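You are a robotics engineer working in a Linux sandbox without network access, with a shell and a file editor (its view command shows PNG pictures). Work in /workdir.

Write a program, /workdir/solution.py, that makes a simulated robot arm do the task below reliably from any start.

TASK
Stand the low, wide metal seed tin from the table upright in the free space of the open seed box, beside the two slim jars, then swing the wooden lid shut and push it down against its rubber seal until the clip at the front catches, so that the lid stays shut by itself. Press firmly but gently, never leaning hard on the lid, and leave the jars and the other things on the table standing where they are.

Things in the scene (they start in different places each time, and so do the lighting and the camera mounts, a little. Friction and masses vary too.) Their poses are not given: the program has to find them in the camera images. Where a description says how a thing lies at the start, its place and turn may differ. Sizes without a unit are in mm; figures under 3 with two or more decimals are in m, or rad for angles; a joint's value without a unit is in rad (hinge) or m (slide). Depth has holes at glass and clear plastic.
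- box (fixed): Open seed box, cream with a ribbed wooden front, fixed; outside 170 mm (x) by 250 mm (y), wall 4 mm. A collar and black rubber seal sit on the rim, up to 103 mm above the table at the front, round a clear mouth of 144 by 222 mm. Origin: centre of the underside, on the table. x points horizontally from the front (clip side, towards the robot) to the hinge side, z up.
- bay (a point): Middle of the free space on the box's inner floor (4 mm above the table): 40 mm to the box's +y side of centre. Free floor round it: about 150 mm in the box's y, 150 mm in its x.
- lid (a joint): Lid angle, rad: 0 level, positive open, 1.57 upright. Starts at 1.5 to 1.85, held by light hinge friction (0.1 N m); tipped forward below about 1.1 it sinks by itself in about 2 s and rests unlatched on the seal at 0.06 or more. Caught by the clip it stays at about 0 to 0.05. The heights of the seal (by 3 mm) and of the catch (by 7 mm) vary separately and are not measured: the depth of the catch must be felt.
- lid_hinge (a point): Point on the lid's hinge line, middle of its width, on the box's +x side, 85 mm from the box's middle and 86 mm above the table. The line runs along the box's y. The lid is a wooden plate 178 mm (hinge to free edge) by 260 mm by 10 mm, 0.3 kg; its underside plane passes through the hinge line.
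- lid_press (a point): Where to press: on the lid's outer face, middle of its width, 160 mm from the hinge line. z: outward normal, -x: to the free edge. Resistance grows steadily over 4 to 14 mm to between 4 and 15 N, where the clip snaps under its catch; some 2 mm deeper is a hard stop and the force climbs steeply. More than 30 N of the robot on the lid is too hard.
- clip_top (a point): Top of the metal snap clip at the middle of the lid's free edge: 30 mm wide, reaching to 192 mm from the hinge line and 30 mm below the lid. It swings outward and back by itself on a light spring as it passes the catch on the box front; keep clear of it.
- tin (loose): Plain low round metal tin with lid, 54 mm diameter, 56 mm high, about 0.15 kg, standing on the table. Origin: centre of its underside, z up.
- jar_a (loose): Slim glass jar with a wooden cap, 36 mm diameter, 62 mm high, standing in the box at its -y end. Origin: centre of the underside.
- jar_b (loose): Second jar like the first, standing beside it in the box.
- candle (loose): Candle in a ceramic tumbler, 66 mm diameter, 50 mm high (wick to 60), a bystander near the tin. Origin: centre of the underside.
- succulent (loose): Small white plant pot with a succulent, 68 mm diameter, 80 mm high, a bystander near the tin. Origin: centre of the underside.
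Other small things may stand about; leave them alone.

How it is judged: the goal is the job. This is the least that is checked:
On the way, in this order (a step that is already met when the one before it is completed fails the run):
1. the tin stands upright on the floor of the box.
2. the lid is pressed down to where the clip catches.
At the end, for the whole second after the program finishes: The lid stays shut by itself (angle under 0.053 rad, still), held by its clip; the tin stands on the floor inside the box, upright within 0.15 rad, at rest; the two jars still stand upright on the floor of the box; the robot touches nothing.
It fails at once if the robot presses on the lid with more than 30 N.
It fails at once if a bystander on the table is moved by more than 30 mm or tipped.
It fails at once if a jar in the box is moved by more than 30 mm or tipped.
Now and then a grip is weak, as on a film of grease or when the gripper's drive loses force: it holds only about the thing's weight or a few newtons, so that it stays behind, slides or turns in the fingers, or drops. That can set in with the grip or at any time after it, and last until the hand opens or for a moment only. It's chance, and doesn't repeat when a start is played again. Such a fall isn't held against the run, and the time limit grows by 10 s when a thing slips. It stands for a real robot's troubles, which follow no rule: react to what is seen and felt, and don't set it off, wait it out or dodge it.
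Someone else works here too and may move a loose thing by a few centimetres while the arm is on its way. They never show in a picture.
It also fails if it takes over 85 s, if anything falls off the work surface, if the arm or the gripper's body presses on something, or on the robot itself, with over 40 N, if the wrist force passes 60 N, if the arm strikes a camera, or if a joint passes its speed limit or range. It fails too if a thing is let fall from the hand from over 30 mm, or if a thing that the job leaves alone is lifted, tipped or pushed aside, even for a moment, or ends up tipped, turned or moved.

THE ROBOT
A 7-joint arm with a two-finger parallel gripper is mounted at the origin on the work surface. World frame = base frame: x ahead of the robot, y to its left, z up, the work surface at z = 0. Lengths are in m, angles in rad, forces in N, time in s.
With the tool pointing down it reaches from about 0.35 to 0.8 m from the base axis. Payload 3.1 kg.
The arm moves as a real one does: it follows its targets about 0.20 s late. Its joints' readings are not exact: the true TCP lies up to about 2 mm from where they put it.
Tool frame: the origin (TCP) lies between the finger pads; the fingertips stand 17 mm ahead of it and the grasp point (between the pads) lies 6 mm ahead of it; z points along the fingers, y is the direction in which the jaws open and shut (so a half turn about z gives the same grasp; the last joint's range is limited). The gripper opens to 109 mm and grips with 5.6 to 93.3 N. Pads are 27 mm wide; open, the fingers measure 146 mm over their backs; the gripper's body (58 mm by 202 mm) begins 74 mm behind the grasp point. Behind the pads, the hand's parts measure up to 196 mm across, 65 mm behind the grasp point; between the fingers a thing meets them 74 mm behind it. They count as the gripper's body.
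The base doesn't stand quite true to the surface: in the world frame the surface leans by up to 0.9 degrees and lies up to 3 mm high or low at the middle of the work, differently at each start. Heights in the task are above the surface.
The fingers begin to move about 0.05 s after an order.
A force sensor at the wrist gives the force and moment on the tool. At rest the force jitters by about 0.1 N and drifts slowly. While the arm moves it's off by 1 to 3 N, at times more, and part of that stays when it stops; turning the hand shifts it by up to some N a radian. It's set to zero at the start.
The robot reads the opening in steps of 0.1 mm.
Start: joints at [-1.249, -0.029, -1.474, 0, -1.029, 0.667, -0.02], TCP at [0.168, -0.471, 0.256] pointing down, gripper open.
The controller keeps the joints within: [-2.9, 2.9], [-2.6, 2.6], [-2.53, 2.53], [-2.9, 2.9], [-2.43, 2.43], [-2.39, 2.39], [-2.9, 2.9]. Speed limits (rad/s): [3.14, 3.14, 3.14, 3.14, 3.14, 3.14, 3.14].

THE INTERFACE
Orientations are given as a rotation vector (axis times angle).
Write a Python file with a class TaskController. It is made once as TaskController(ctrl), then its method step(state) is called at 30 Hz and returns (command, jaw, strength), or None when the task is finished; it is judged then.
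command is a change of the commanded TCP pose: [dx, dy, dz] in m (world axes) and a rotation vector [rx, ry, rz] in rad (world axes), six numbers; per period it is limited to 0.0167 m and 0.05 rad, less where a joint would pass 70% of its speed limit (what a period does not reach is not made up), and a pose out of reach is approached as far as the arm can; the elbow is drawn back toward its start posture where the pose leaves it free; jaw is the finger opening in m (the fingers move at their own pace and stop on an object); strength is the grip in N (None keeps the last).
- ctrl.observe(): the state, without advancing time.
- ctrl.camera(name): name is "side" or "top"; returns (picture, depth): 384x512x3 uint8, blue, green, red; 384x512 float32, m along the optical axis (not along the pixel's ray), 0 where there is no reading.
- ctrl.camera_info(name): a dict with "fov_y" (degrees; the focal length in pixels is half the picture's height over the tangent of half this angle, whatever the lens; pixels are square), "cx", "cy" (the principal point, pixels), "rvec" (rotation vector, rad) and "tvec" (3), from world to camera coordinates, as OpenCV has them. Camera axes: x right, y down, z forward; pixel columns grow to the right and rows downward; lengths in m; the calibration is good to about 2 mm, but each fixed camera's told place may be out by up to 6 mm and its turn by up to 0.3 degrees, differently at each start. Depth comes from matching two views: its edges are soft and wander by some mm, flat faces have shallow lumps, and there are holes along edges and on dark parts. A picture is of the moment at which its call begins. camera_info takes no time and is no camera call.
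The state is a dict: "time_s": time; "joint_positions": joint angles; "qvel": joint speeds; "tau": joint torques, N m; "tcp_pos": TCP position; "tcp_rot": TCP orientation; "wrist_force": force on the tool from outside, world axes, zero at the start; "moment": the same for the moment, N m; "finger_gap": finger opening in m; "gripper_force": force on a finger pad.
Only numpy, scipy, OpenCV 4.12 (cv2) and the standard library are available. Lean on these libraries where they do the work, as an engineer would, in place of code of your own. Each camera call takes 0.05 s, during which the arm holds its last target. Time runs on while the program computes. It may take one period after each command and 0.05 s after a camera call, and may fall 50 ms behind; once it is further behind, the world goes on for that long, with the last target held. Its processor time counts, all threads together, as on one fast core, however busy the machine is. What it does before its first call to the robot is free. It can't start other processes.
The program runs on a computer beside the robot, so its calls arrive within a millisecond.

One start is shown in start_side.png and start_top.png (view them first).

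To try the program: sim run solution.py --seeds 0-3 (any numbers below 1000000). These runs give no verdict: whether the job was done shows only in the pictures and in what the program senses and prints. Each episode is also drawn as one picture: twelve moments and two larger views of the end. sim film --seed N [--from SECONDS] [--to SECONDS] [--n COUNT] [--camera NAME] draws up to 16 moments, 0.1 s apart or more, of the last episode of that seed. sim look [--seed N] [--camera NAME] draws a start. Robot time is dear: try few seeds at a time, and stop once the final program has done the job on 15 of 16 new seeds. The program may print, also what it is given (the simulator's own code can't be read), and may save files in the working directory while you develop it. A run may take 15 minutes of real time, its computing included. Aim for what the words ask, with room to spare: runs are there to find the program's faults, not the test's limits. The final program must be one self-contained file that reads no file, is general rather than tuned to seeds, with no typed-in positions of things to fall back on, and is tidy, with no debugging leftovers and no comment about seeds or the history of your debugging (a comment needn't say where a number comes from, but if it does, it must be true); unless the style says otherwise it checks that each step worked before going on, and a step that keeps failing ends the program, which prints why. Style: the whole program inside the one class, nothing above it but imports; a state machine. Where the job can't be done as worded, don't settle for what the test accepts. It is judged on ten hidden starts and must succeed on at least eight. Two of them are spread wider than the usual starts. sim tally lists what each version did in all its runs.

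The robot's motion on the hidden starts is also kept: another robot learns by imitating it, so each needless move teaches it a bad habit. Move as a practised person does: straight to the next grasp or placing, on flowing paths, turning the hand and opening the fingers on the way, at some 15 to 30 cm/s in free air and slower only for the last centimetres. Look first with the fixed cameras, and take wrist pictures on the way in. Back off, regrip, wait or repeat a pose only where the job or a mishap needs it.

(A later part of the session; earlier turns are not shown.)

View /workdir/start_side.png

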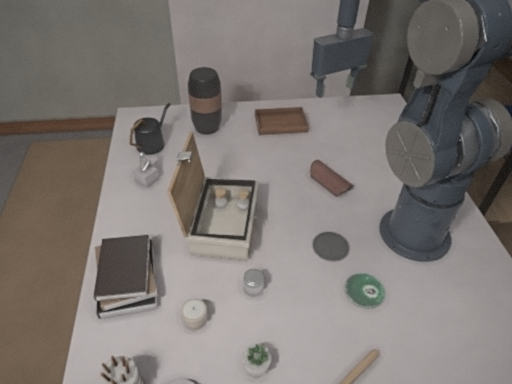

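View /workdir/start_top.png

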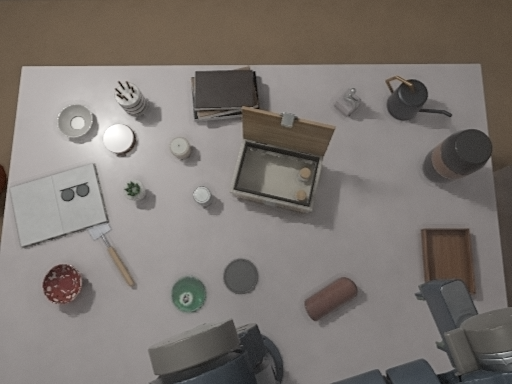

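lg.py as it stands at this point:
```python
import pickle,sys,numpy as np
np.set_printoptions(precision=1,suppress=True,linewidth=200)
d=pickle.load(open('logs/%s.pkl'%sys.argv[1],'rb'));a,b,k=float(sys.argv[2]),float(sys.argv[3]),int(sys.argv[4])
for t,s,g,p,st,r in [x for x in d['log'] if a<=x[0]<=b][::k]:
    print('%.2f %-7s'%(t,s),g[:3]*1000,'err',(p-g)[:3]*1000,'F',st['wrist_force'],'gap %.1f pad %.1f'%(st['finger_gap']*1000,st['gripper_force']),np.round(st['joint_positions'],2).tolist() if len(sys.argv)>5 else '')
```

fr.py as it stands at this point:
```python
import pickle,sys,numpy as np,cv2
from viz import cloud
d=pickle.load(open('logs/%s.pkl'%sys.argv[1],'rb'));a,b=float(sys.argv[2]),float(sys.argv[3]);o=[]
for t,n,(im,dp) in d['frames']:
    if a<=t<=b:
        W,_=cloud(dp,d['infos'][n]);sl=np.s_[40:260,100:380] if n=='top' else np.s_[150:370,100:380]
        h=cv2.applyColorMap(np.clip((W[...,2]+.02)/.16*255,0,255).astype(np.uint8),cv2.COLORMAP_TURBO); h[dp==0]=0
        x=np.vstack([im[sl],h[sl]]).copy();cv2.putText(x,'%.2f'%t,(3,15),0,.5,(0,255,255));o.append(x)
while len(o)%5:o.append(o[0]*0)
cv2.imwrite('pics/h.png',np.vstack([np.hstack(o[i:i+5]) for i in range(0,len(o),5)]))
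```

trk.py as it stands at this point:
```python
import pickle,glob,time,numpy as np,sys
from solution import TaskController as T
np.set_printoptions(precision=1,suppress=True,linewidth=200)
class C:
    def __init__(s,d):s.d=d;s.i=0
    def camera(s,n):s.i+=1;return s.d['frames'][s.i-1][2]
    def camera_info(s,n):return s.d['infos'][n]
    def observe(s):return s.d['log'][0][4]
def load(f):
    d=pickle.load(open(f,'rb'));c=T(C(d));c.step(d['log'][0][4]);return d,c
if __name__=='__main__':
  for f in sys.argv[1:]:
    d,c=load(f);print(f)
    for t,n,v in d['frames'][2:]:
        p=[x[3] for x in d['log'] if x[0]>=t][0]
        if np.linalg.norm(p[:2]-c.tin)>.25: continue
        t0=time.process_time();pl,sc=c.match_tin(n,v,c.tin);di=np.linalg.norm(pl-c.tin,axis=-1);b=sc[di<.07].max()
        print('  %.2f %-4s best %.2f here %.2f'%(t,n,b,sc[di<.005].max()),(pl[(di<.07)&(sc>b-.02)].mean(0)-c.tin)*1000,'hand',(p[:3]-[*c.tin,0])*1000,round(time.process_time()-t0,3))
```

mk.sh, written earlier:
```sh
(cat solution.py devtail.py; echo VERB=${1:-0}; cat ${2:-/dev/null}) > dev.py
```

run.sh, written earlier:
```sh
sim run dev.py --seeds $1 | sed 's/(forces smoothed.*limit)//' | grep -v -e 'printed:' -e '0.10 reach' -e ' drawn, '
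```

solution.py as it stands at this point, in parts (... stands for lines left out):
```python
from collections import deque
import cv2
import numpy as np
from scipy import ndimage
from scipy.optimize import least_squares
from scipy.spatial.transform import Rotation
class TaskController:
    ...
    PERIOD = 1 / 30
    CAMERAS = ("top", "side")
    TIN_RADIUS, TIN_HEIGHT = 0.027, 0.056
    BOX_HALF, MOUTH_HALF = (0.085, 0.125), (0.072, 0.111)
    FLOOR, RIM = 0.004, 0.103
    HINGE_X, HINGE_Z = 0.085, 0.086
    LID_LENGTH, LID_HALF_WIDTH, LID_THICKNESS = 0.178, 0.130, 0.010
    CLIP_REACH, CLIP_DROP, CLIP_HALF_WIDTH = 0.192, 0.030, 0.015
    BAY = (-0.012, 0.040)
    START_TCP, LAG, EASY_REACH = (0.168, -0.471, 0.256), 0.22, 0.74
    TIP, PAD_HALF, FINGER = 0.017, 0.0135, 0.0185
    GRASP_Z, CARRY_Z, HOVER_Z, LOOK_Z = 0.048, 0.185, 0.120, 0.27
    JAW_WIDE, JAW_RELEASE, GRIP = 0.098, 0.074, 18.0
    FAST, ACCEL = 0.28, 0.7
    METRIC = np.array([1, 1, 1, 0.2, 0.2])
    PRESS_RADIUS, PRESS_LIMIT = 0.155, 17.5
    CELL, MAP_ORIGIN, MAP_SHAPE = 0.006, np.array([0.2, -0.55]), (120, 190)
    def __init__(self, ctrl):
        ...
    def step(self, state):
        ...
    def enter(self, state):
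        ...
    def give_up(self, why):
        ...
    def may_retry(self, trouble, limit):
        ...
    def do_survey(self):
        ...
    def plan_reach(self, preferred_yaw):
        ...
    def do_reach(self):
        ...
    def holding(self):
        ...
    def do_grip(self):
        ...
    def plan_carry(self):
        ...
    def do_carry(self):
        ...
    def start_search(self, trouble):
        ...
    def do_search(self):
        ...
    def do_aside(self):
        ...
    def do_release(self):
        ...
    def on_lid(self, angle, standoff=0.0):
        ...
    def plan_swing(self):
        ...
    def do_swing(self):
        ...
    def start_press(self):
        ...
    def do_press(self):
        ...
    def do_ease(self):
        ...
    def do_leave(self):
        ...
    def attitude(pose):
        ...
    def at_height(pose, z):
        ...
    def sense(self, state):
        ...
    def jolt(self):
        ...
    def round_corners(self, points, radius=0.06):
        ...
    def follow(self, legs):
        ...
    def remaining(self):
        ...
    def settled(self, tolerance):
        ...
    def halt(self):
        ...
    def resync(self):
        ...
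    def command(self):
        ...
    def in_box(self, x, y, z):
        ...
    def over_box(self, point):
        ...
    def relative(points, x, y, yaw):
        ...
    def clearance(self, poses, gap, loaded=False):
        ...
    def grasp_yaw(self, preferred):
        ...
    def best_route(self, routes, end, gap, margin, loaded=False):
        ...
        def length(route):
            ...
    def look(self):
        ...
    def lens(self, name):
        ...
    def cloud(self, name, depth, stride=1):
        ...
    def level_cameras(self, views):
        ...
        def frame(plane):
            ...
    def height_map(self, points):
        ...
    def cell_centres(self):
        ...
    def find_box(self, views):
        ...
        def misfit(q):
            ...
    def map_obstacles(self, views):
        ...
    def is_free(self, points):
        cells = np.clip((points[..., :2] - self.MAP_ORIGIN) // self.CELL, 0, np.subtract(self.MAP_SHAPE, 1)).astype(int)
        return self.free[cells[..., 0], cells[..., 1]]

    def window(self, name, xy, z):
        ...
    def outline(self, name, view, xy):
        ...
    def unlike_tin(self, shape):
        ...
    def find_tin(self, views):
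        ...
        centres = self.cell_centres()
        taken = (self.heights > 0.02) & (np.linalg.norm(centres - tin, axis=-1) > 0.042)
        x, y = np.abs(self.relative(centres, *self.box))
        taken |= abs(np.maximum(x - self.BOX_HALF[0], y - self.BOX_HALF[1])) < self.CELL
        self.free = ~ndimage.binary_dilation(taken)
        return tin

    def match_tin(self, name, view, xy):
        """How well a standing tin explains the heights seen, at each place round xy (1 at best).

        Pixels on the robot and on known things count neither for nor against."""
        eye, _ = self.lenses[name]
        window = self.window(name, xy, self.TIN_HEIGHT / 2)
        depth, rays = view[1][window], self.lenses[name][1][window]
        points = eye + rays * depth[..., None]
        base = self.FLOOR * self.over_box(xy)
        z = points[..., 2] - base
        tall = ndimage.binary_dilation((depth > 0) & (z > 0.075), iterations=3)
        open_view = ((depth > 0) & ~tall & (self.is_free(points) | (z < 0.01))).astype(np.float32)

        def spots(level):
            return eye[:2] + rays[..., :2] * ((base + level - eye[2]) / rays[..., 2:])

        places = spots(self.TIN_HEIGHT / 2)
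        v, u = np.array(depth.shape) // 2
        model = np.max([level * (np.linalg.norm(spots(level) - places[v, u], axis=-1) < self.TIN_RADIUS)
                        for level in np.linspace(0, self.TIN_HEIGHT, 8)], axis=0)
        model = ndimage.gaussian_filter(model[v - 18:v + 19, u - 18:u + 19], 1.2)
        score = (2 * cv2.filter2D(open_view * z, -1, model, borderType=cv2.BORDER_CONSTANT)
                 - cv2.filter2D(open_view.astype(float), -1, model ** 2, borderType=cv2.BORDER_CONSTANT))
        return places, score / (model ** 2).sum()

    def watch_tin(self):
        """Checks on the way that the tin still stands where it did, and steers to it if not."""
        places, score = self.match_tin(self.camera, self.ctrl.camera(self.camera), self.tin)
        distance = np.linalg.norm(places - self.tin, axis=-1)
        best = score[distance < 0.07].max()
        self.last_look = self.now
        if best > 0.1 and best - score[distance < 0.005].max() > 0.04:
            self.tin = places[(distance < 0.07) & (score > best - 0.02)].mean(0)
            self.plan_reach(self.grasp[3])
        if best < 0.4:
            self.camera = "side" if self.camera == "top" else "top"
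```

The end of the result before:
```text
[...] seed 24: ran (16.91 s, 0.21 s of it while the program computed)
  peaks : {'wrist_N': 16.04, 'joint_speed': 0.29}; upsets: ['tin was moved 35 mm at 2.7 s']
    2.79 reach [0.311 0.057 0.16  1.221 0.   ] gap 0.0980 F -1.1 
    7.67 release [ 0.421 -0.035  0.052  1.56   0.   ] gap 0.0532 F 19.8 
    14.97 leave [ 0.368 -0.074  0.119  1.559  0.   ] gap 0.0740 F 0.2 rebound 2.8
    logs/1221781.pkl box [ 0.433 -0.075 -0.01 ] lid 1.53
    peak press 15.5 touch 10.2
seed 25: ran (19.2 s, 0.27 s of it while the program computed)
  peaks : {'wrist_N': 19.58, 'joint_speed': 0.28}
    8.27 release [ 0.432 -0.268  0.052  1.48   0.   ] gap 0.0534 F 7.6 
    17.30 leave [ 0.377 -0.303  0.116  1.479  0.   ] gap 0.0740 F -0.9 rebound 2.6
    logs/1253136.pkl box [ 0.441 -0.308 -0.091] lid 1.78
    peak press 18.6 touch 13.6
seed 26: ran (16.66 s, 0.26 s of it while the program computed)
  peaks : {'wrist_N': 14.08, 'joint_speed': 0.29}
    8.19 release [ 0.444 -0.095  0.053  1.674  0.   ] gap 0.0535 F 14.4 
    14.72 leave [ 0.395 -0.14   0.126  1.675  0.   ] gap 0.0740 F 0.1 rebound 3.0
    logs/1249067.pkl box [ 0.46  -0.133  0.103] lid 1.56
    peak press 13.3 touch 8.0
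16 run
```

```bash
cd /workdir; python3 lg.py 1240166 4.1 5.3 1; echo; python3 lg.py 1230113 4.4 8.5 2;echo;  python3 lg.py 1235843 6.9 7.5 1; python3 fr.py 1240166 2.7 11
```

View /workdir/pics/h.png

```text
4.12 reach   [510.4 195.5  48.1] err [-2.  -1.3 18.7] F [-2.4 -3.2 -1.3] gap 98.0 pad 0.0 
4.16 reach   [510.4 195.5  48. ] err [-1.3 -1.  15.6] F [-2.3 -3.4 -1.1] gap 98.0 pad 0.0 
4.19 reach   [510.4 195.5  48. ] err [-0.6 -0.8 12.6] F [-1.7 -3.2 -0.6] gap 98.0 pad 0.0 
4.22 reach   [510.4 195.5  48. ] err [-0.4 -0.7  9.6] F [-1.3 -2.7 -0.9] gap 98.0 pad 0.0 
4.26 reach   [510.4 195.5  48. ] err [-0.6 -0.7  6.9] F [-1.9 -3.  -0.9] gap 98.0 pad 0.0 
4.29 reach   [510.4 195.5  48. ] err [-1.1 -0.9  4.6] F [-2.6 -2.4 -1.6] gap 98.0 pad 0.0 
4.33 reach   [510.4 195.5  48. ] err [-1.5 -0.9  2.8] F [-2.8 -3.  -1.7] gap 98.0 pad 0.0 
4.36 grip    [510.4 195.5  48. ] err [-1.6 -0.9  1.7] F [-2.9 -2.7 -1.2] gap 98.0 pad 0.0 
4.39 grip    [510.4 195.5  48. ] err [-1.3 -0.7  1.1] F [-2.8 -2.8 -0.7] gap 98.0 pad 0.0 
4.42 grip    [510.4 195.5  48. ] err [-0.8 -0.4  1. ] F [-2.4 -2.7 -0.5] gap 97.2 pad 0.0 
4.46 grip    [510.4 195.5  48. ] err [-0.2 -0.2  1. ] F [-2.  -2.8 -0.6] gap 93.6 pad 0.0 
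4.49 grip    [510.4 195.5  48. ] err [ 0.2 -0.   1. ] F [-1.8 -2.3  0.1] gap 88.5 pad 0.0 
4.53 grip    [510.4 195.5  48. ] err [0.4 0.1 1. ] F [-2.  -2.5 -0. ] gap 82.4 pad 0.0 
4.56 grip    [510.4 195.5  48. ] err [0.3 0.1 0.8] F [-2.2 -2.5  0. ] gap 76.2 pad 0.0 
4.59 grip    [510.4 195.5  48. ] err [0.2 0.1 0.7] F [-2.6 -2.6 -0.4] gap 69.5 pad 0.0 
4.62 grip    [510.4 195.5  48. ] err [0.2 0.1 0.5] F [-2.4 -2.8 -0.6] gap 62.9 pad 0.0 
4.66 grip    [510.4 195.5  48. ] err [0.3 0.3 0.5] F [-2.3 -1.8 -0.3] gap 56.2 pad 0.0 
4.69 carry   [510.4 195.5  48.8] err [ 0.3  0.2 -0.3] F [-2.4 -3.1 -0.1] gap 53.2 pad 18.0 
4.72 carry   [510.4 195.5  50.3] err [ 0.3  0.2 -1.9] F [-2.8 -2.6  2. ] gap 53.2 pad 18.0 
4.76 carry   [510.4 195.5  52.7] err [ 0.3  0.2 -4.2] F [-2.8 -3.   2.6] gap 53.2 pad 18.0 
4.79 carry   [510.4 195.5  55.8] err [ 0.3  0.2 -7.4] F [-2.7 -3.1  2.2] gap 53.2 pad 18.0 
4.83 carry   [510.4 195.5  59.7] err [  0.3   0.2 -11.2] F [-2.9 -2.6  2.4] gap 53.2 pad 18.0 
4.86 carry   [510.4 195.5  64.3] err [  0.3   0.2 -15.9] F [-2.2 -2.7 -0.1] gap 53.1 pad 18.1 
4.89 carry   [510.4 195.5  69.8] err [ -0.    0.1 -21.4] F [-1.1 -2.  -1.9] gap 53.2 pad 10.0 
4.92 carry   [510.4 195.5  76. ] err [ -1.2  -0.4 -27.1] F [-1.7 -2.3 -2.3] gap 53.2 pad 8.7 
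4.96 carry   [510.4 195.5  83. ] err [ -2.7  -1.  -32.7] F [-3.4 -2.7 -3.4] gap 53.2 pad 8.4 
4.99 carry   [510.4 195.5  90.8] err [ -3.7  -1.4 -37.9] F [-3.2 -2.8 -2.9] gap 53.2 pad 8.3 
5.03 carry   [510.4 195.5  99.4] err [ -3.7  -1.4 -42.7] F [-3.2 -3.1 -2.8] gap 53.2 pad 8.3 
5.06 carry   [510.4 195.5 108.7] err [ -3.1  -1.2 -47.2] F [-2.9 -4.  -1.3] gap 53.1 pad 8.3 
5.09 carry   [510.4 195.5 118.1] err [ -2.3  -0.9 -50.7] F [-2.2 -2.6 -2.6] gap 53.0 pad 8.2 
5.12 carry   [510.4 195.5 127.4] err [ -1.5  -0.6 -53.5] F [-1.7 -2.4 -1.7] gap 46.7 pad 0.0 
5.16 search  [510.4 195.5 128.2] err [ -0.8  -0.3 -47. ] F [-0.5 -2.  -2. ] gap 33.3 pad 0.0 
5.19 search  [510.4 195.5 129.7] err [ -0.3  -0.1 -40.6] F [-2.7 -2.2 -0.8] gap 19.8 pad 0.0 
5.22 search  [510.4 195.5 132.1] err [  0.2   0.  -34.6] F [-3.  -3.   0.5] gap 14.6 pad 0.0 
5.26 search  [510.4 195.5 135.2] err [  1.1   0.3 -29.3] F [-2.9 -2.5  1.5] gap 18.2 pad 0.0 
5.29 search  [510.4 195.5 139.1] err [  2.6   0.8 -25.4] F [-2.8 -3.4  2.5] gap 23.5 pad 0.0 

4.41 reach   [427.  329.9  48. ] err [-1.5 -1.2 16.3] F [-0.7 -0.6  0.2] gap 98.0 pad 0.0 
4.47 reach   [427.  329.9  48. ] err [-0.9 -0.8  9.7] F [-0.3 -0.2 -0.9] gap 98.0 pad 0.0 
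4.54 reach   [427.  329.9  48. ] err [-1.1 -0.8  4.7] F [-0.7 -1.1 -0.7] gap 98.0 pad 0.0 
4.61 grip    [427.  329.9  48. ] err [-1.3 -0.9  2. ] F [-1.4 -0.8 -0.5] gap 98.0 pad 0.0 
4.67 grip    [427.  329.9  48. ] err [-0.6 -0.4  1.2] F [-1.  -1.  -0.6] gap 97.2 pad 0.0 
4.74 grip    [427.  329.9  48. ] err [0.2 0.2 1.1] F [-0.6 -0.3 -0.1] gap 88.5 pad 0.0 
4.81 grip    [427.  329.9  48. ] err [0.3 0.4 1. ] F [-1.  -0.8  0.1] gap 76.2 pad 0.0 
4.88 grip    [427.  329.9  48. ] err [0.2 0.2 0.6] F [-0.8 -1.5  0.1] gap 62.9 pad 0.2 
4.94 carry   [427.  329.9  48.8] err [ 0.   0.1 -0.4] F [-1.2 -1.1  1.3] gap 53.6 pad 18.0 
5.01 carry   [427.  329.9  52.7] err [ 0.1  0.2 -4.3] F [-1.5 -1.1  2.9] gap 53.6 pad 18.0 
5.08 carry   [427.  329.9  59.7] err [  0.1   0.2 -11.3] F [-1.2 -1.3  3.1] gap 53.6 pad 18.0 
5.14 carry   [427.  329.9  69.8] err [ -0.    0.1 -21.3] F [ 0.1 -0.1 -1.6] gap 53.6 pad 18.0 
5.21 carry   [427.  329.9  83. ] err [ -2.3  -1.5 -32.8] F [-1.4 -1.4 -2.9] gap 53.6 pad 18.0 
5.28 carry   [427.  329.9  99.4] err [ -3.5  -2.2 -42.8] F [-1.8 -1.1 -2.8] gap 53.6 pad 18.0 
5.34 carry   [427.  329.9 118.1] err [ -2.1  -1.1 -50.9] F [-0.4 -0.1 -1.8] gap 53.6 pad 18.0 
5.41 carry   [427.1 329.2 136.7] err [ -1.    0.6 -55.6] F [-0.8 -0.2 -1.1] gap 53.6 pad 18.0 
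5.47 carry   [427.7 325.1 154.3] err [ -1.1   5.4 -57. ] F [-0.6  0.4 -0.9] gap 53.6 pad 18.0 
5.54 carry   [428.8 317.3 167.4] err [ -1.7  13.6 -52.5] F [-0.3 -0.1 -1. ] gap 53.6 pad 18.0 
5.61 carry   [430.3 306.7 176.5] err [ -2.3  23.3 -43.7] F [-0.7  0.3 -0.3] gap 53.6 pad 18.0 
5.67 carry   [432.2 292.7 182.4] err [ -2.9  33.5 -33.1] F [-2.1  0.4 -0.7] gap 53.6 pad 18.0 
5.74 carry   [434.7 275.  184.9] err [ -4.2  43.9 -22.6] F [-1.2  0.9  0.2] gap 53.6 pad 18.0 
5.81 carry   [437.2 256.5 185. ] err [ -5.7  51.8 -13.1] F [-2.2  0.4 -1.1] gap 53.6 pad 18.0 
5.88 carry   [439.8 238.  185. ] err [-6.  57.1 -5.7] F [-1.1  0.2  0.1] gap 53.6 pad 18.0 
5.94 carry   [442.4 219.5 185. ] err [-6.1 59.7 -1.1] F [-0.6  0.3  1.2] gap 53.6 pad 18.0 
6.01 carry   [445. 201. 185.] err [-7.  60.3  0.7] F [0.4 0.  0.1] gap 53.6 pad 18.0 
6.08 carry   [447.5 182.5 185. ] err [-7.4 60.6  1.4] F [-1.3 -0.4 -0.4] gap 53.6 pad 18.0 
6.14 carry   [450.1 164.  185. ] err [-7.4 60.8  2. ] F [-0.7 -0.6 -1.7] gap 53.6 pad 18.0 
6.21 carry   [452.7 145.5 185. ] err [-7.3 60.8  2.3] F [-0.4 -1.4 -0.6] gap 53.6 pad 18.0 
6.28 carry   [455.2 127.  185. ] err [-7.3 60.7  2.5] F [-0.  -1.4 -1.4] gap 53.6 pad 18.0 
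6.34 carry   [457.8 108.5 185. ] err [-7.3 60.7  2.6] F [ 0.3 -0.4 -0.7] gap 53.8 pad 9.5 
6.41 carry   [460.4  90.  185. ] err [-7.3 60.6  2.6] F [-0.7 -1.9 -1.3] gap 53.5 pad 18.0 
6.47 carry   [463.   71.5 185. ] err [-7.3 60.5  2.6] F [ 0.  -0.8 -0.8] gap 53.5 pad 18.0 
6.54 carry   [465.5  53.  185. ] err [-7.3 60.5  2.7] F [-0.6 -0.1 -2.4] gap 53.5 pad 18.0 
6.61 carry   [468.1  34.5 185. ] err [-7.3 60.4  2.7] F [ 0.1  0.1 -1.5] gap 53.5 pad 18.0 
6.67 carry   [470.7  16.  185. ] err [-7.4 60.4  2.7] F [-1.6 -1.6 -1. ] gap 53.5 pad 18.0 
6.74 carry   [473.3  -2.5 185. ] err [-7.4 60.5  2.7] F [-0.2 -2.4 -1. ] gap 53.5 pad 18.0 
6.81 carry   [475.8 -21.  185. ] err [-8.1 60.4  2.8] F [-2.2 -1.3 -0.8] gap 53.5 pad 18.0 
6.88 carry   [478.4 -39.5 185. ] err [-8.3 60.5  2.5] F [-1.1 -0.2 -2.8] gap 53.5 pad 18.0 
6.94 carry   [481. -58. 185.] err [-8.3 60.6  2.5] F [ 0.2 -0.5 -1.6] gap 53.5 pad 18.0 
7.01 carry   [483.6 -76.5 185. ] err [-8.3 60.6  2.6] F [-0.5 -0.8 -1.9] gap 53.5 pad 18.0 
7.08 carry   [486.1 -95.  184.4] err [-8.5 60.6  3.2] F [-2.5  0.6 -1.7] gap 53.5 pad 18.0 
7.14 carry   [ 488.4 -111.5  180. ] err [-8.3 58.7  7.4] F [-2.4  0.2 -2.1] gap 53.5 pad 18.0 
7.21 carry   [ 490.1 -123.3  172.3] err [-7.3 52.  15. ] F [-2.2 -1.2  0.4] gap 53.5 pad 18.0 
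7.28 carry   [ 491.1 -130.6  162.7] err [-5.2 41.3 23.2] F [-1.6 -0.9 -0.2] gap 53.5 pad 18.0 
7.34 carry   [ 491.7 -135.   151.5] err [-3.5 29.8 30.4] F [ 0.5 -1.2  0.2] gap 53.5 pad 18.0 
7.41 carry   [ 492.  -137.1  139.7] err [-3.2 19.6 35.4] F [-0.7 -1.1 -0.1] gap 53.5 pad 18.0 
7.47 carry   [ 492.  -137.4  127.7] err [-2.1 11.1 38.6] F [-1.1 -1.  -1.5] gap 53.5 pad 18.0 
7.54 carry   [ 492.  -137.4  115.7] err [-0.2  5.3 40.3] F [ 0.3 -0.8 -1.1] gap 53.5 pad 18.0 
7.61 carry   [ 492.  -137.4  103.7] err [-0.1  2.9 40. ] F [-1.3 -1.1 -1. ] gap 53.5 pad 18.0 
7.67 carry   [ 492.  -137.4   91.7] err [-0.9  2.2 39.2] F [-1.3 -0.5 -2. ] gap 53.5 pad 18.0 
7.74 carry   [ 492.  -137.4   82.2] err [-0.9  1.8 36.5] F [-1.7 -1.4 -2.3] gap 53.5 pad 18.0 
7.81 carry   [ 492.  -137.4   76.1] err [-0.4  1.3 30.7] F [-0.3 -1.3 -2.3] gap 53.5 pad 18.0 
7.88 carry   [ 492.  -137.4   72.1] err [-0.6  1.1 23.4] F [ 0.6 -1.3 -3.5] gap 53.5 pad 18.0 
7.94 carry   [ 492.  -137.4   68.1] err [-1.4  1.2 17.9] F [-1.7  0.2 -2.6] gap 53.5 pad 18.0 
8.01 carry   [ 492.  -137.4   64.1] err [-1.6  1.  15. ] F [-1.3 -1.6 -2.4] gap 53.5 pad 18.0 
8.07 carry   [ 492.  -137.4   60.1] err [-0.6  0.5 14.2] F [-0.8 -0.4 -1.4] gap 53.5 pad 18.0 
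8.14 carry   [ 492.  -137.4   56.8] err [ 0.4 -0.  13.4] F [-0.1 -1.3 -1. ] gap 53.5 pad 18.0 
8.21 carry   [ 492.  -137.4   55.8] err [ 0.6 -0.2 10.3] F [-0.8 -1.1 -0.7] gap 53.5 pad 18.0 
8.28 carry   [ 492.  -137.4   54.8] err [ 0.1 -0.2  7.2] F [-0.6 -0.8 -1.2] gap 53.5 pad 18.0 
8.34 release [ 492.  -137.4   58.8] err [-0.6 -0.   0. ] F [-4.5 -1.8 26.8] gap 53.5 pad 18.0 
8.41 release [ 492.  -137.4   58.8] err [ 0.5 -0.5 -0.1] F [-2.5 -0.5  2. ] gap 54.3 pad 0.2 
8.47 release [ 492.  -137.4   58.8] err [ 0.3 -0.2 -1.8] F [-1.4 -0.4 -1.5] gap 63.0 pad 0.0 

6.90 carry   [ 491.4 -174.4   55.4] err [ 0.5 -0.3  8.9] F [-1.1  0.2 -0.8] gap 53.5 pad 18.0 
6.93 carry   [ 491.4 -174.4   54.9] err [ 0.2 -0.2  7.3] F [-1.2  0.4 -1.5] gap 53.5 pad 18.0 
6.97 carry   [ 491.4 -174.4   54.4] err [-0.2 -0.1  6. ] F [-1.7  1.  -1.9] gap 53.5 pad 18.0 
7.00 carry   [ 491.4 -174.4   53.9] err [-0.5  0.1  4.9] F [-2.   0.4 -1.6] gap 53.5 pad 18.0 
7.03 carry   [ 491.4 -174.4   53.4] err [-0.7  0.1  4.3] F [-1.9  0.5 -2.1] gap 53.5 pad 18.0 
7.07 carry   [ 491.4 -174.4   52.9] err [-0.7  0.1  3.9] F [-1.6  0.4 -1.4] gap 53.5 pad 18.0 
7.10 carry   [ 491.4 -174.4   52.4] err [-0.4 -0.   3.7] F [-1.   0.3 -1.5] gap 53.5 pad 18.0 
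7.13 carry   [ 491.4 -174.4   51.9] err [-0.2 -0.1  3.7] F [-1.   0.4 -1.5] gap 53.5 pad 18.0 
7.17 carry   [ 491.4 -174.4   51.4] err [ 0.1 -0.2  3.7] F [-0.8 -0.3 -1.8] gap 53.5 pad 18.0 
7.20 carry   [ 491.4 -174.4   50.9] err [ 0.2 -0.3  3.7] F [-0.7 -0.2 -1.5] gap 53.5 pad 18.0 
7.23 carry   [ 491.4 -174.4   50.4] err [ 0.2 -0.3  3.6] F [-1.  -0.2 -1.3] gap 53.5 pad 18.0 
7.27 carry   [ 491.4 -174.4   49.9] err [ 0.1 -0.3  3.5] F [-1.2 -0.4 -1.1] gap 53.5 pad 18.0 
7.30 carry   [ 491.4 -174.4   49.4] err [ 0.  -0.3  3.4] F [-1.5 -0.  -1.2] gap 53.5 pad 18.0 
7.33 release [ 491.4 -174.4   52.6] err [ 0.  -0.3  0. ] F [-2.5  1.3  3.2] gap 53.5 pad 18.0 
7.37 release [ 491.4 -174.4   52.6] err [ 0.4 -0.5 -0. ] F [-2.1 -0.7  9.6] gap 53.5 pad 18.0 
7.40 release [ 491.4 -174.4   52.6] err [ 0.6 -0.6 -0.1] F [-2.6  0.6  1.6] gap 54.3 pad 0.0 
7.43 release [ 491.4 -174.4   52.6] err [ 1.  -0.7 -0.8] F [ 1.  -0.2 -0.2] gap 57.9 pad 0.0 
7.47 release [ 491.4 -174.4   52.6] err [ 0.2 -0.3 -1.5] F [-0.7  0.3 -0.6] gap 63.0 pad 0.0 
7.50 swing   [ 491.4 -174.4   53.4] err [-0.6 -0.  -2.6] F [-2.8  0.9 -1. ] gap 68.4 pad 0.0
```

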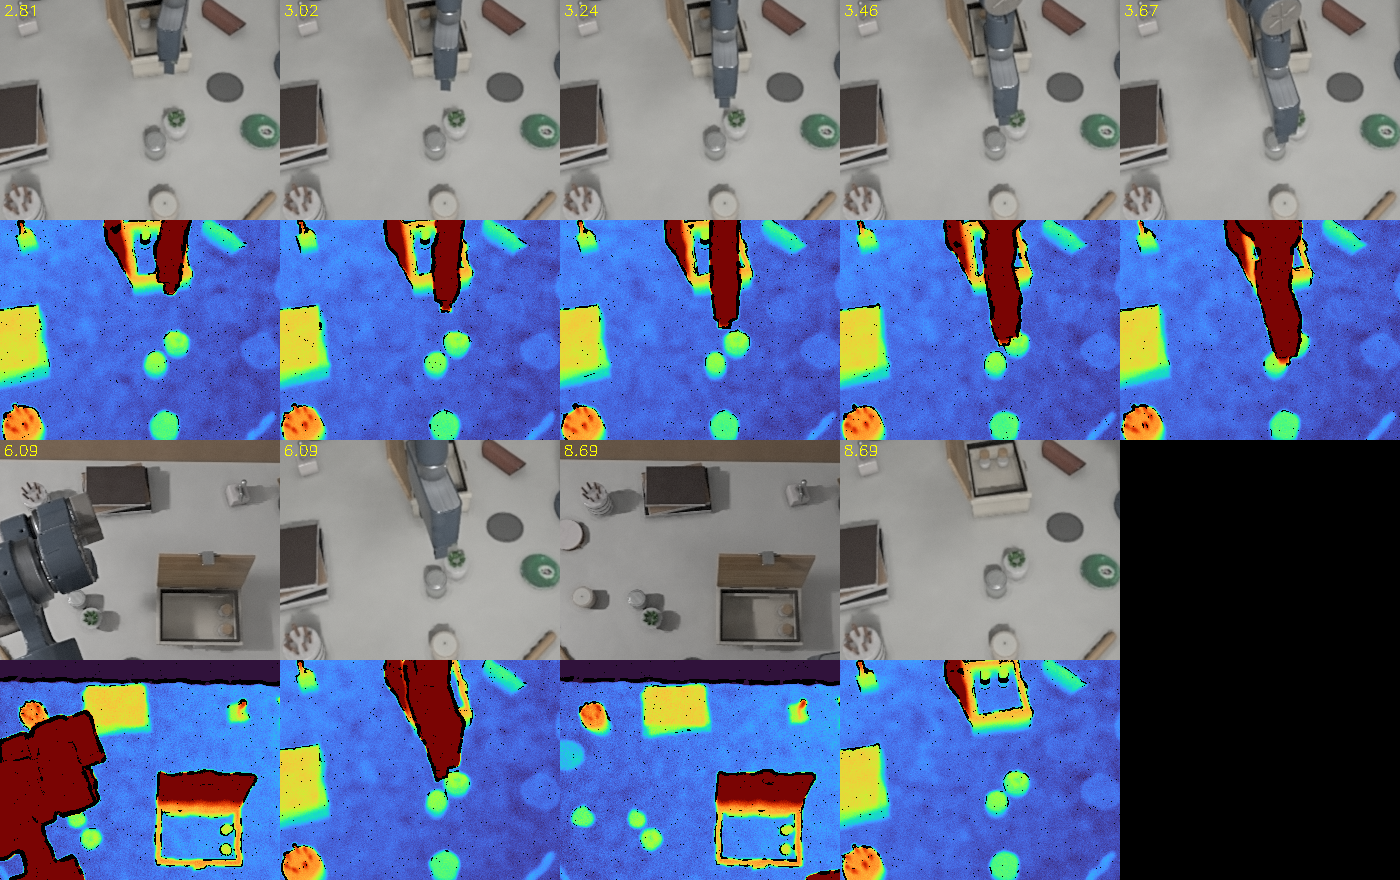

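```bash
cd /workdir; cat > drop.py <<'E'
_B2=TaskController
class TaskController(_B2):
    dropped=0
    def step(s,st):
        r=_B2.step(s,st)
        if r is not None and s.state=='carry' and s.dropped<4:
            k=int(s.infos['top']['tvec'][2]*1e6)
            Y=DROPS[k%len(DROPS)]
            y=s.relative(s.pose,*s.box)[1]
            if s.dropped or (y<Y and s.pose[2]>0.1):
                if not s.dropped: print('DROP at',Y,np.round(s.pose,3))
                s.dropped+=1; return r[0],0.058,r[2]
        return r
DROPS=[0.30,0.25,0.2,0.18,0.16,0.14,0.10]
E
mv logs logs0; mkdir logs; sh mk.sh 0 drop.py; sh run.sh 30-37 | grep -v -e aside -e lost
cat > ends.py <<'E'
import pickle,sys,numpy as np,cv2,glob
from trk import load
o=[]
for f in sorted(glob.glob('logs/*.pkl')):
    d,c=load(f);col=[]
    for t,n,(im,dp) in d['frames'][-2:]:
        eye,rays=c.lenses[n];W=eye+rays*dp[...,None]
        p=c.in_box(0,.17,0);w=c.window(n,p[:2],.03);v,u=w[0].stop-45,w[1].stop-45;v=min(max(v,70),313);sl=np.s_[v-70:v+70,u-85:u+85]
        h=cv2.applyColorMap(np.clip((W[...,2]+.01)/.1*255,0,255).astype(np.uint8),cv2.COLORMAP_TURBO); h[dp==0]=0
        col.append(np.hstack([im[sl],h[sl]]))
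    x=cv2.resize(np.hstack(col),None,fx=1.4,fy=1.4,interpolation=cv2.INTER_CUBIC);cv2.putText(x,f,(3,15),0,.5,(0,255,255));o.append(x)
if len(o)%2:o.append(o[0]*0)
cv2.imwrite('pics/h.png',np.vstack([np.hstack(o[i:i+2]) for i in range(0,len(o),2)]))
E
python3 ends.py
```

View /workdir/pics/h.png

```text
seed 30: ran (10.87 s, 0.27 s of it while the program computed)
  peaks : {'wrist_N': 4.01, 'joint_speed': 0.21}
    DROP at 0.18 [0.597 0.075 0.19  1.592 0.   ]
    6.77 search [ 0.592 -0.017  0.188  1.59   0.   ] gap 0.0361 F -0.1 
    logs/1198788.pkl box [ 0.603 -0.099  0.021] lid 1.53
seed 31: ran (9.62 s, 0.25 s of it while the program computed)
  peaks : {'wrist_N': 3.92, 'joint_speed': 0.49}; upsets: ['tin was moved 18 mm at 2.6 s']
    2.68 reach [0.403 0.008 0.233 0.123 0.   ] gap 0.0980 F 0.4 
    DROP at 0.16 [0.439 0.045 0.187 0.513 0.   ]
    5.75 search [ 0.438 -0.002  0.188  0.913  0.   ] gap 0.0361 F 0.5 
    logs/1218200.pkl box [ 0.445 -0.115 -0.037] lid 1.57
seed 32: ran (11.07 s, 0.28 s of it while the program computed)
  peaks : {'wrist_N': 3.94, 'joint_speed': 0.28}
    DROP at 0.18 [ 0.522 -0.02   0.189  1.266  0.   ]
    7.41 search [ 0.517 -0.11   0.188  1.385  0.   ] gap 0.0361 F 1.8 
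    logs/1228224.pkl box [ 0.52  -0.197 -0.119] lid 1.73
seed 33: ran (10.73 s, 0.27 s of it while the program computed)
  peaks : {'wrist_N': 4.09, 'joint_speed': 0.26}; upsets: ['tin was moved 18 mm at 3.3 s']
    3.37 reach [0.563 0.092 0.142 1.196 0.   ] gap 0.0980 F 1.0 
    DROP at 0.25 [0.496 0.038 0.192 1.39  0.   ]
    7.10 search [ 0.439 -0.035  0.193  1.391  0.   ] gap 0.0361 F -0.5 
    logs/1227522.pkl box [ 0.407 -0.193 -0.182] lid 1.69
seed 34: ran (10.73 s, 0.27 s of it while the program computed)
  peaks : {'wrist_N': 6.12, 'joint_speed': 0.22}
    DROP at 0.14 [0.424 0.002 0.191 1.643 0.   ]
    7.03 search [ 0.424 -0.076  0.174  1.637  0.   ] gap 0.0361 F 0.1 
    logs/1235779.pkl box [ 0.436 -0.131  0.069] lid 1.81
seed 35: ran (10.9 s, 0.27 s of it while the program computed)
  peaks : {'wrist_N': 4.65, 'joint_speed': 0.28}; upsets: ['tin was moved 22 mm at 3.3 s']
    3.32 reach [0.496 0.098 0.285 1.608 0.   ] gap 0.0980 F -0.0 
    DROP at 0.18 [0.367 0.006 0.19  1.845 0.   ]
    7.37 search [ 0.391 -0.083  0.186  1.841  0.   ] gap 0.0361 F 2.3 
    logs/1212173.pkl box [ 0.42  -0.157  0.272] lid 1.82
seed 36: ran (10.21 s, 0.24 s of it while the program computed)
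  peaks : {'wrist_N': 4.55, 'joint_speed': 0.21}
    DROP at 0.16 [ 0.483 -0.043  0.189  1.481  0.   ]
    6.71 search [ 0.454 -0.128  0.184  1.477  0.   ] gap 0.0361 F 1.7 
    logs/1231249.pkl box [ 0.448 -0.2   -0.091] lid 1.81
seed 37: ran (11.0 s, 0.27 s of it while the program computed)
  peaks : {'wrist_N': 5.65, 'joint_speed': 0.34}
    DROP at 0.14 [0.48  0.072 0.192 1.479 0.   ]
    7.00 search [ 0.484 -0.003  0.178  1.629  0.   ] gap 0.0361 F 0.7 
    logs/1205140.pkl box [ 0.497 -0.06   0.103] lid 1.51
8 run
```

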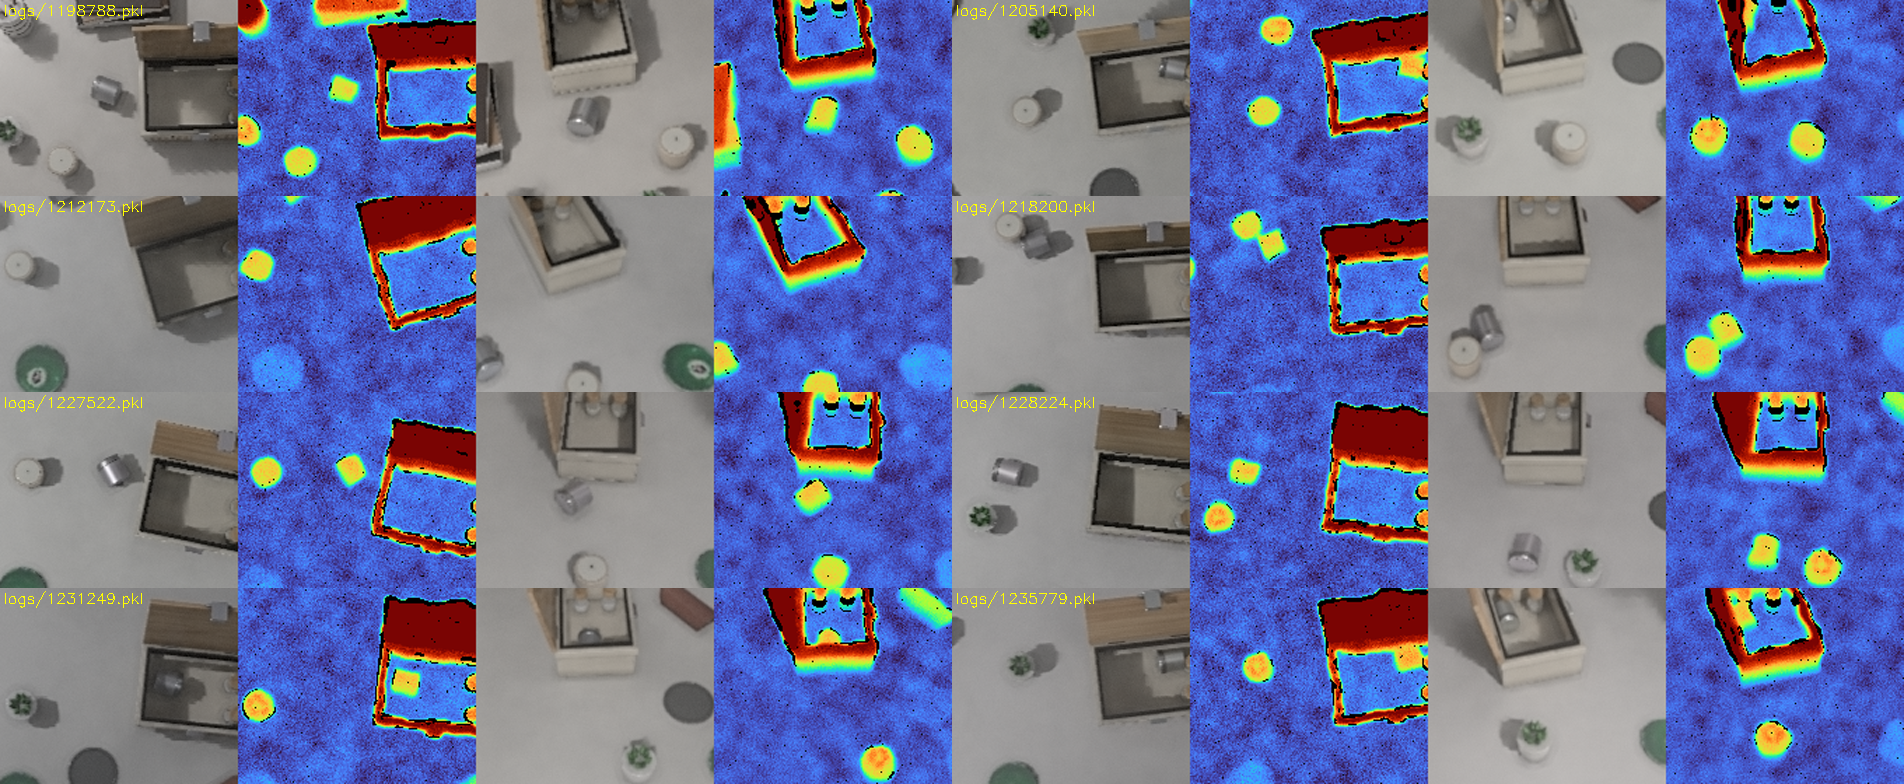

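```bash
cd /workdir; python3 - <<'E'
s=open('solution.py').read()
a=s.index('    def match_tin');b=s.index('    def watch_tin')
s=s[:a]+'''    def match_tin(self, name, view, xy, lying_along=None):
        """How well the tin explains the heights seen, at each place round xy (about 1 in full view).

        Pixels on the robot and on known things count neither for nor against."""
        eye, rays = self.lenses[name]
        window = self.window(name, xy, self.TIN_HEIGHT / 2)
        depth, rays = view[1][window], rays[window]
        points = eye + rays * depth[..., None]
        base = self.FLOOR * self.over_box(xy)
        z = points[..., 2] - base
        tall = ndimage.binary_dilation((depth > 0) & (z > 0.075), iterations=3)
        usable = ((depth > 0) & ~tall & (self.is_free(points) | (z < 0.01))).astype(float)

        levels = np.linspace(0, self.TIN_HEIGHT, 15)[:, None, None]
        spots = eye[:2] + rays[..., :2] * ((base + levels - eye[2]) / rays[..., 2])[..., None]
        places = spots[len(spots) // 2]
        v, u = np.array(depth.shape) // 2
        along, across = self.relative(spots[:, v - 18:v + 19, u - 18:u + 19], *places[v, u], lying_along or 0.0)
        standing = inside = np.hypot(along, across) < self.TIN_RADIUS
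        if lying_along is not None:
            inside = (abs(along) < self.TIN_HEIGHT / 2) & (np.hypot(across, levels - self.TIN_RADIUS) < self.TIN_RADIUS)
        model, full = (ndimage.gaussian_filter((levels * solid).max(0), 1.2) for solid in (inside, standing))
        score = (2 * cv2.filter2D(usable * z, -1, model, borderType=cv2.BORDER_CONSTANT)
                 - cv2.filter2D(usable, -1, model ** 2, borderType=cv2.BORDER_CONSTANT))
        return places, score / (full ** 2).sum()

    def spot_tin(self, name):
        """Looks for the tin in all the space that was free: (place, whether it stands), or None."""
        view = self.ctrl.camera(name)
        p = self.cloud(name, view[1], 2)
        p = p[(p[:, 2] > 0.04) & (p[:, 2] < 0.068)]
        p = p[self.is_free(p)]
        density = ndimage.gaussian_filter(np.isfinite(self.height_map(p)).astype(float), 3)
        xy = self.cell_centres().reshape(-1, 2)[density.argmax()]
        fits = []
        for axis in (None, *np.radians(np.arange(0, 180, 30))):
            places, score = self.match_tin(name, view, xy, axis)
            score[np.linalg.norm(places - xy, axis=-1) > 0.03] = -1
            fits.append((score.max(), places[score > score.max() - 0.02].mean(0), axis is None))
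        self.fits = fits
        score, place, standing = max(fits, key=lambda fit: fit[0])
        return (place, standing) if score > 0.6 else None

'''+s[b:]
s=s.replace('''        cells = np.clip((points[..., :2] - self.MAP_ORIGIN) // self.CELL, 0, np.subtract(self.MAP_SHAPE, 1)).astype(int)
''','''        cells = ((points[..., :2] - self.MAP_ORIGIN) // self.CELL).astype(int)
        cells = np.clip(cells, 0, np.subtract(self.MAP_SHAPE, 1))
''')
open('solution.py','w').write(s)
E
cat > sp.py <<'E'
from trk import *
for f in sorted(glob.glob('logs/*.pkl'))+sorted(glob.glob('logs0/*.pkl')):
    d,c=load(f);print(f)
    fr=d['frames']
    for t,n,v in (fr[-4:] if d['log'][-2][1]=='aside' else fr[:2]):
        c.ctrl.camera=lambda n:v
        t0=time.process_time();r=c.spot_tin(n)
        print('   %.2f %-4s'%(t,n),None if r is None else (np.array(c.relative(r[0],*c.box))*1000,r[1]),'st %.2f ly %.2f'%(c.fits[0][0],max(x[0] for x in c.fits[1:])),round(time.process_time()-t0,3))
E
OMP_NUM_THREADS=1 python3 sp.py
python3 - <<'E'
import pickle,glob
for f in glob.glob('logs0/*.pkl'):
    L=pickle.load(open(f,'rb'))['log'];p=[x[4]['gripper_force'] for x in L if x[1]=='carry']
    if p and min(p)<17: print(f,min(p))
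E
```

```text
logs/1198788.pkl
   7.47 top  None st 0.05 ly 0.05 0.039
   7.47 side (array([ 23.8, 205.8]), False) st 0.88 ly 0.92 0.038
   9.47 top  (array([ 27.6, 205.1]), False) st 0.74 ly 0.79 0.038
   9.47 side (array([ 25.5, 206.5]), False) st 0.80 ly 0.85 0.039
logs/1205140.pkl
   7.73 top  None st -0.01 ly -0.00 0.039
   7.73 side None st 0.25 ly 0.24 0.039
   9.60 top  None st 0.43 ly 0.44 0.038
   9.60 side None st 0.16 ly 0.16 0.039
logs/1212173.pkl
   8.07 top  (array([123.6, 214. ]), False) st 0.85 ly 0.95 0.039
   8.07 side (array([129.6, 216.3]), False) st 0.74 ly 0.81 0.037
   9.50 top  (array([268.9, 239.9]), False) st 0.81 ly 0.90 0.038
   9.50 side (array([270.5, 240.6]), False) st 0.86 ly 0.90 0.038
logs/1218200.pkl
   6.45 top  None st -0.02 ly 0.02 0.039
   6.45 side (array([ 66.7, 232.7]), False) st 0.83 ly 0.87 0.038
   8.22 top  (array([123.9, 252.4]), False) st 0.83 ly 0.84 0.038
   8.22 side (array([124.9, 250.5]), False) st 0.85 ly 0.88 0.04
logs/1227522.pkl
   7.77 top  None st -0.00 ly 0.00 0.039
   7.77 side (array([ 46.1, 191.8]), False) st 0.92 ly 0.98 0.038
   9.33 top  (array([ 44.2, 195.7]), False) st 0.96 ly 1.01 0.038
   9.33 side (array([ 46.7, 193.7]), False) st 0.94 ly 1.00 0.038
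logs/1228224.pkl
   8.11 top  (array([ 28.8, 315.9]), False) st 0.80 ly 0.84 0.039
   8.11 side (array([ 35.8, 318.8]), False) st 0.90 ly 0.92 0.038
   9.68 top  (array([ 31.5, 315.7]), False) st 0.87 ly 0.92 0.039
   9.68 side (array([ 34.9, 319.4]), False) st 0.81 ly 0.84 0.037
logs/1231249.pkl
   7.44 top  None st -0.10 ly -0.07 0.04
   7.44 side None st 0.30 ly 0.31 0.038
   8.81 top  (array([13.6, 61.8]), False) st 0.79 ly 0.84 0.038
   8.81 side None st 0.33 ly 0.34 0.038
logs/1235779.pkl
   7.80 top  None st -0.12 ly -0.07 0.039
   7.80 side (array([ 42.8, -49.4]), False) st 0.61 ly 0.63 0.038
   9.33 top  (array([ 45.2, -52.2]), False) st 0.91 ly 0.92 0.038
   9.33 side (array([ 42.8, -49.4]), False) st 0.60 ly 0.63 0.039
logs0/1206277.pkl
   0.00 top  (array([  7.4, 436.7]), True) st 1.05 ly 1.02 0.039
   0.00 side (array([  8.2, 436.6]), True) st 1.04 ly 1.00 0.039
logs0/1207813.pkl
   0.00 top  (array([-18.5, 264.1]), True) st 1.06 ly 1.02 0.041
   0.00 side (array([-19.1, 264.7]), True) st 0.94 ly 0.90 0.04
logs0/1209329.pkl
   0.00 top  (array([-45.8, 263.1]), True) st 0.97 ly 0.93 0.038
   0.00 side (array([-45.6, 264. ]), True) st 0.94 ly 0.90 0.039
logs0/1219347.pkl
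   0.00 top  (array([-248.8,  293.2]), True) st 0.93 ly 0.90 0.039
   0.00 side (array([-248.4,  294.8]), True) st 1.02 ly 0.98 0.039
logs0/1221049.pkl
   0.00 top  (array([-12.6, 246.1]), True) st 1.03 ly 1.01 0.04
   0.00 side (array([-11.7, 246.7]), True) st 1.00 ly 0.97 0.039
logs0/1221781.pkl
   0.00 top  (array([-69.5, 334.2]), True) st 0.98 ly 0.96 0.04
   0.00 side (array([-68.4, 335.2]), True) st 1.06 ly 1.02 0.04
logs0/1222421.pkl
   0.00 top  (array([-44.8, 296.4]), True) st 0.88 ly 0.83 0.039
   0.00 side (array([-43.8, 298.3]), True) st 0.91 ly 0.87 0.038
logs0/1223710.pkl
   0.00 top  (array([-191.4,  267.1]), True) st 1.01 ly 0.98 0.039
   0.00 side (array([-191.7,  267.1]), True) st 0.88 ly 0.86 0.039
logs0/1229359.pkl
   0.00 top  (array([-59.1, 634.6]), True) st 0.98 ly 0.95 0.038
   0.00 side (array([-58.7, 637.9]), True) st 1.07 ly 1.03 0.036
logs0/1230113.pkl
   0.00 top  (array([-132.6,  496.2]), True) st 1.17 ly 1.15 0.039
   0.00 side (array([-132.3,  496.7]), True) st 0.97 ly 0.94 0.039
logs0/1231046.pkl
   0.00 top  (array([-42.2, 311.8]), True) st 1.06 ly 1.03 0.04
   0.00 side (array([-41.8, 313.8]), True) st 1.12 ly 1.08 0.039
logs0/1232380.pkl
   0.00 top  (array([ 10.5, 222.2]), True) st 0.81 ly 0.78 0.038
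   0.00 side (array([ 14. , 222.4]), True) st 0.99 ly 0.94 0.041
logs0/1232411.pkl
   0.00 top  (array([155.2, 258.4]), True) st 0.99 ly 0.96 0.04
   0.00 side (array([157. , 259.3]), True) st 0.97 ly 0.94 0.04
logs0/1233146.pkl
   0.00 top  (array([ 65.2, 512.6]), True) st 0.92 ly 0.87 0.04
   0.00 side (array([ 65.2, 514. ]), True) st 1.02 ly 0.98 0.039
logs0/1235005.pkl
   0.00 top  (array([-79.4, 516.7]), True) st 1.08 ly 1.06 0.04
   0.00 side (array([-78.8, 516.6]), True) st 1.10 ly 1.05 0.04
logs0/1235506.pkl
   0.00 top  (array([ 30. , 379.8]), True) st 1.11 ly 1.07 0.039
   0.00 side (array([ 30.6, 379.8]), True) st 0.98 ly 0.95 0.039
logs0/1235843.pkl
   0.00 top  (array([-38.7, 307. ]), True) st 1.05 ly 1.03 0.04
   0.00 side (array([-39.8, 307.6]), True) st 0.98 ly 0.96 0.039
logs0/1236727.pkl
   0.00 top  (array([-79.7, 360.7]), True) st 1.03 ly 1.01 0.04
   0.00 side (array([-79.7, 361.2]), True) st 0.98 ly 0.93 0.036
logs0/1236730.pkl
   0.00 top  (array([108.5, 404. ]), True) st 0.98 ly 0.95 0.04
   0.00 side (array([109. , 403.3]), True) st 1.03 ly 0.99 0.036
logs0/1240073.pkl
   0.00 top  (array([  3.1, 461.7]), True) st 0.96 ly 0.92 0.041
   0.00 side (array([  4.5, 462.7]), True) st 1.10 ly 1.06 0.041
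logs0/1240166.pkl
   6.09 top  (array([ 56.3, 372.9]), True) st 0.63 ly 0.61 0.04
   6.09 side (array([ 56.6, 372. ]), True) st 1.04 ly 1.02 0.039
   8.69 top  (array([ 55.3, 372.6]), True) st 0.85 ly 0.82 0.04
   8.69 side (array([ 56.6, 372. ]), True) st 1.04 ly 1.00 0.042
logs0/1247404.pkl
   0.00 top  (array([-135.5,  303.5]), True) st 0.99 ly 0.96 0.04
   0.00 side (array([-134.8,  304.7]), True) st 1.02 ly 0.99 0.039
logs0/1249067.pkl
   0.00 top  (array([-55. , 424.9]), True) st 1.06 ly 1.04 0.041
   0.00 side (array([-53.9, 426.1]), True) st 1.05 ly 1.01 0.039
logs0/1252596.pkl
   0.00 top  (array([-75.4, 258.4]), True) st 1.03 ly 0.99 0.039
   0.00 side (array([-74.6, 257.5]), True) st 1.01 ly 0.97 0.039
logs0/1253136.pkl
   0.00 top  (array([  0.8, 496.6]), True) st 1.14 ly 1.13 0.039
   0.00 side (array([ -0.4, 497.8]), True) st 0.88 ly 0.85 0.038
logs0/1230113.pkl 9.498723212600453
logs0/1240166.pkl 0.0
```

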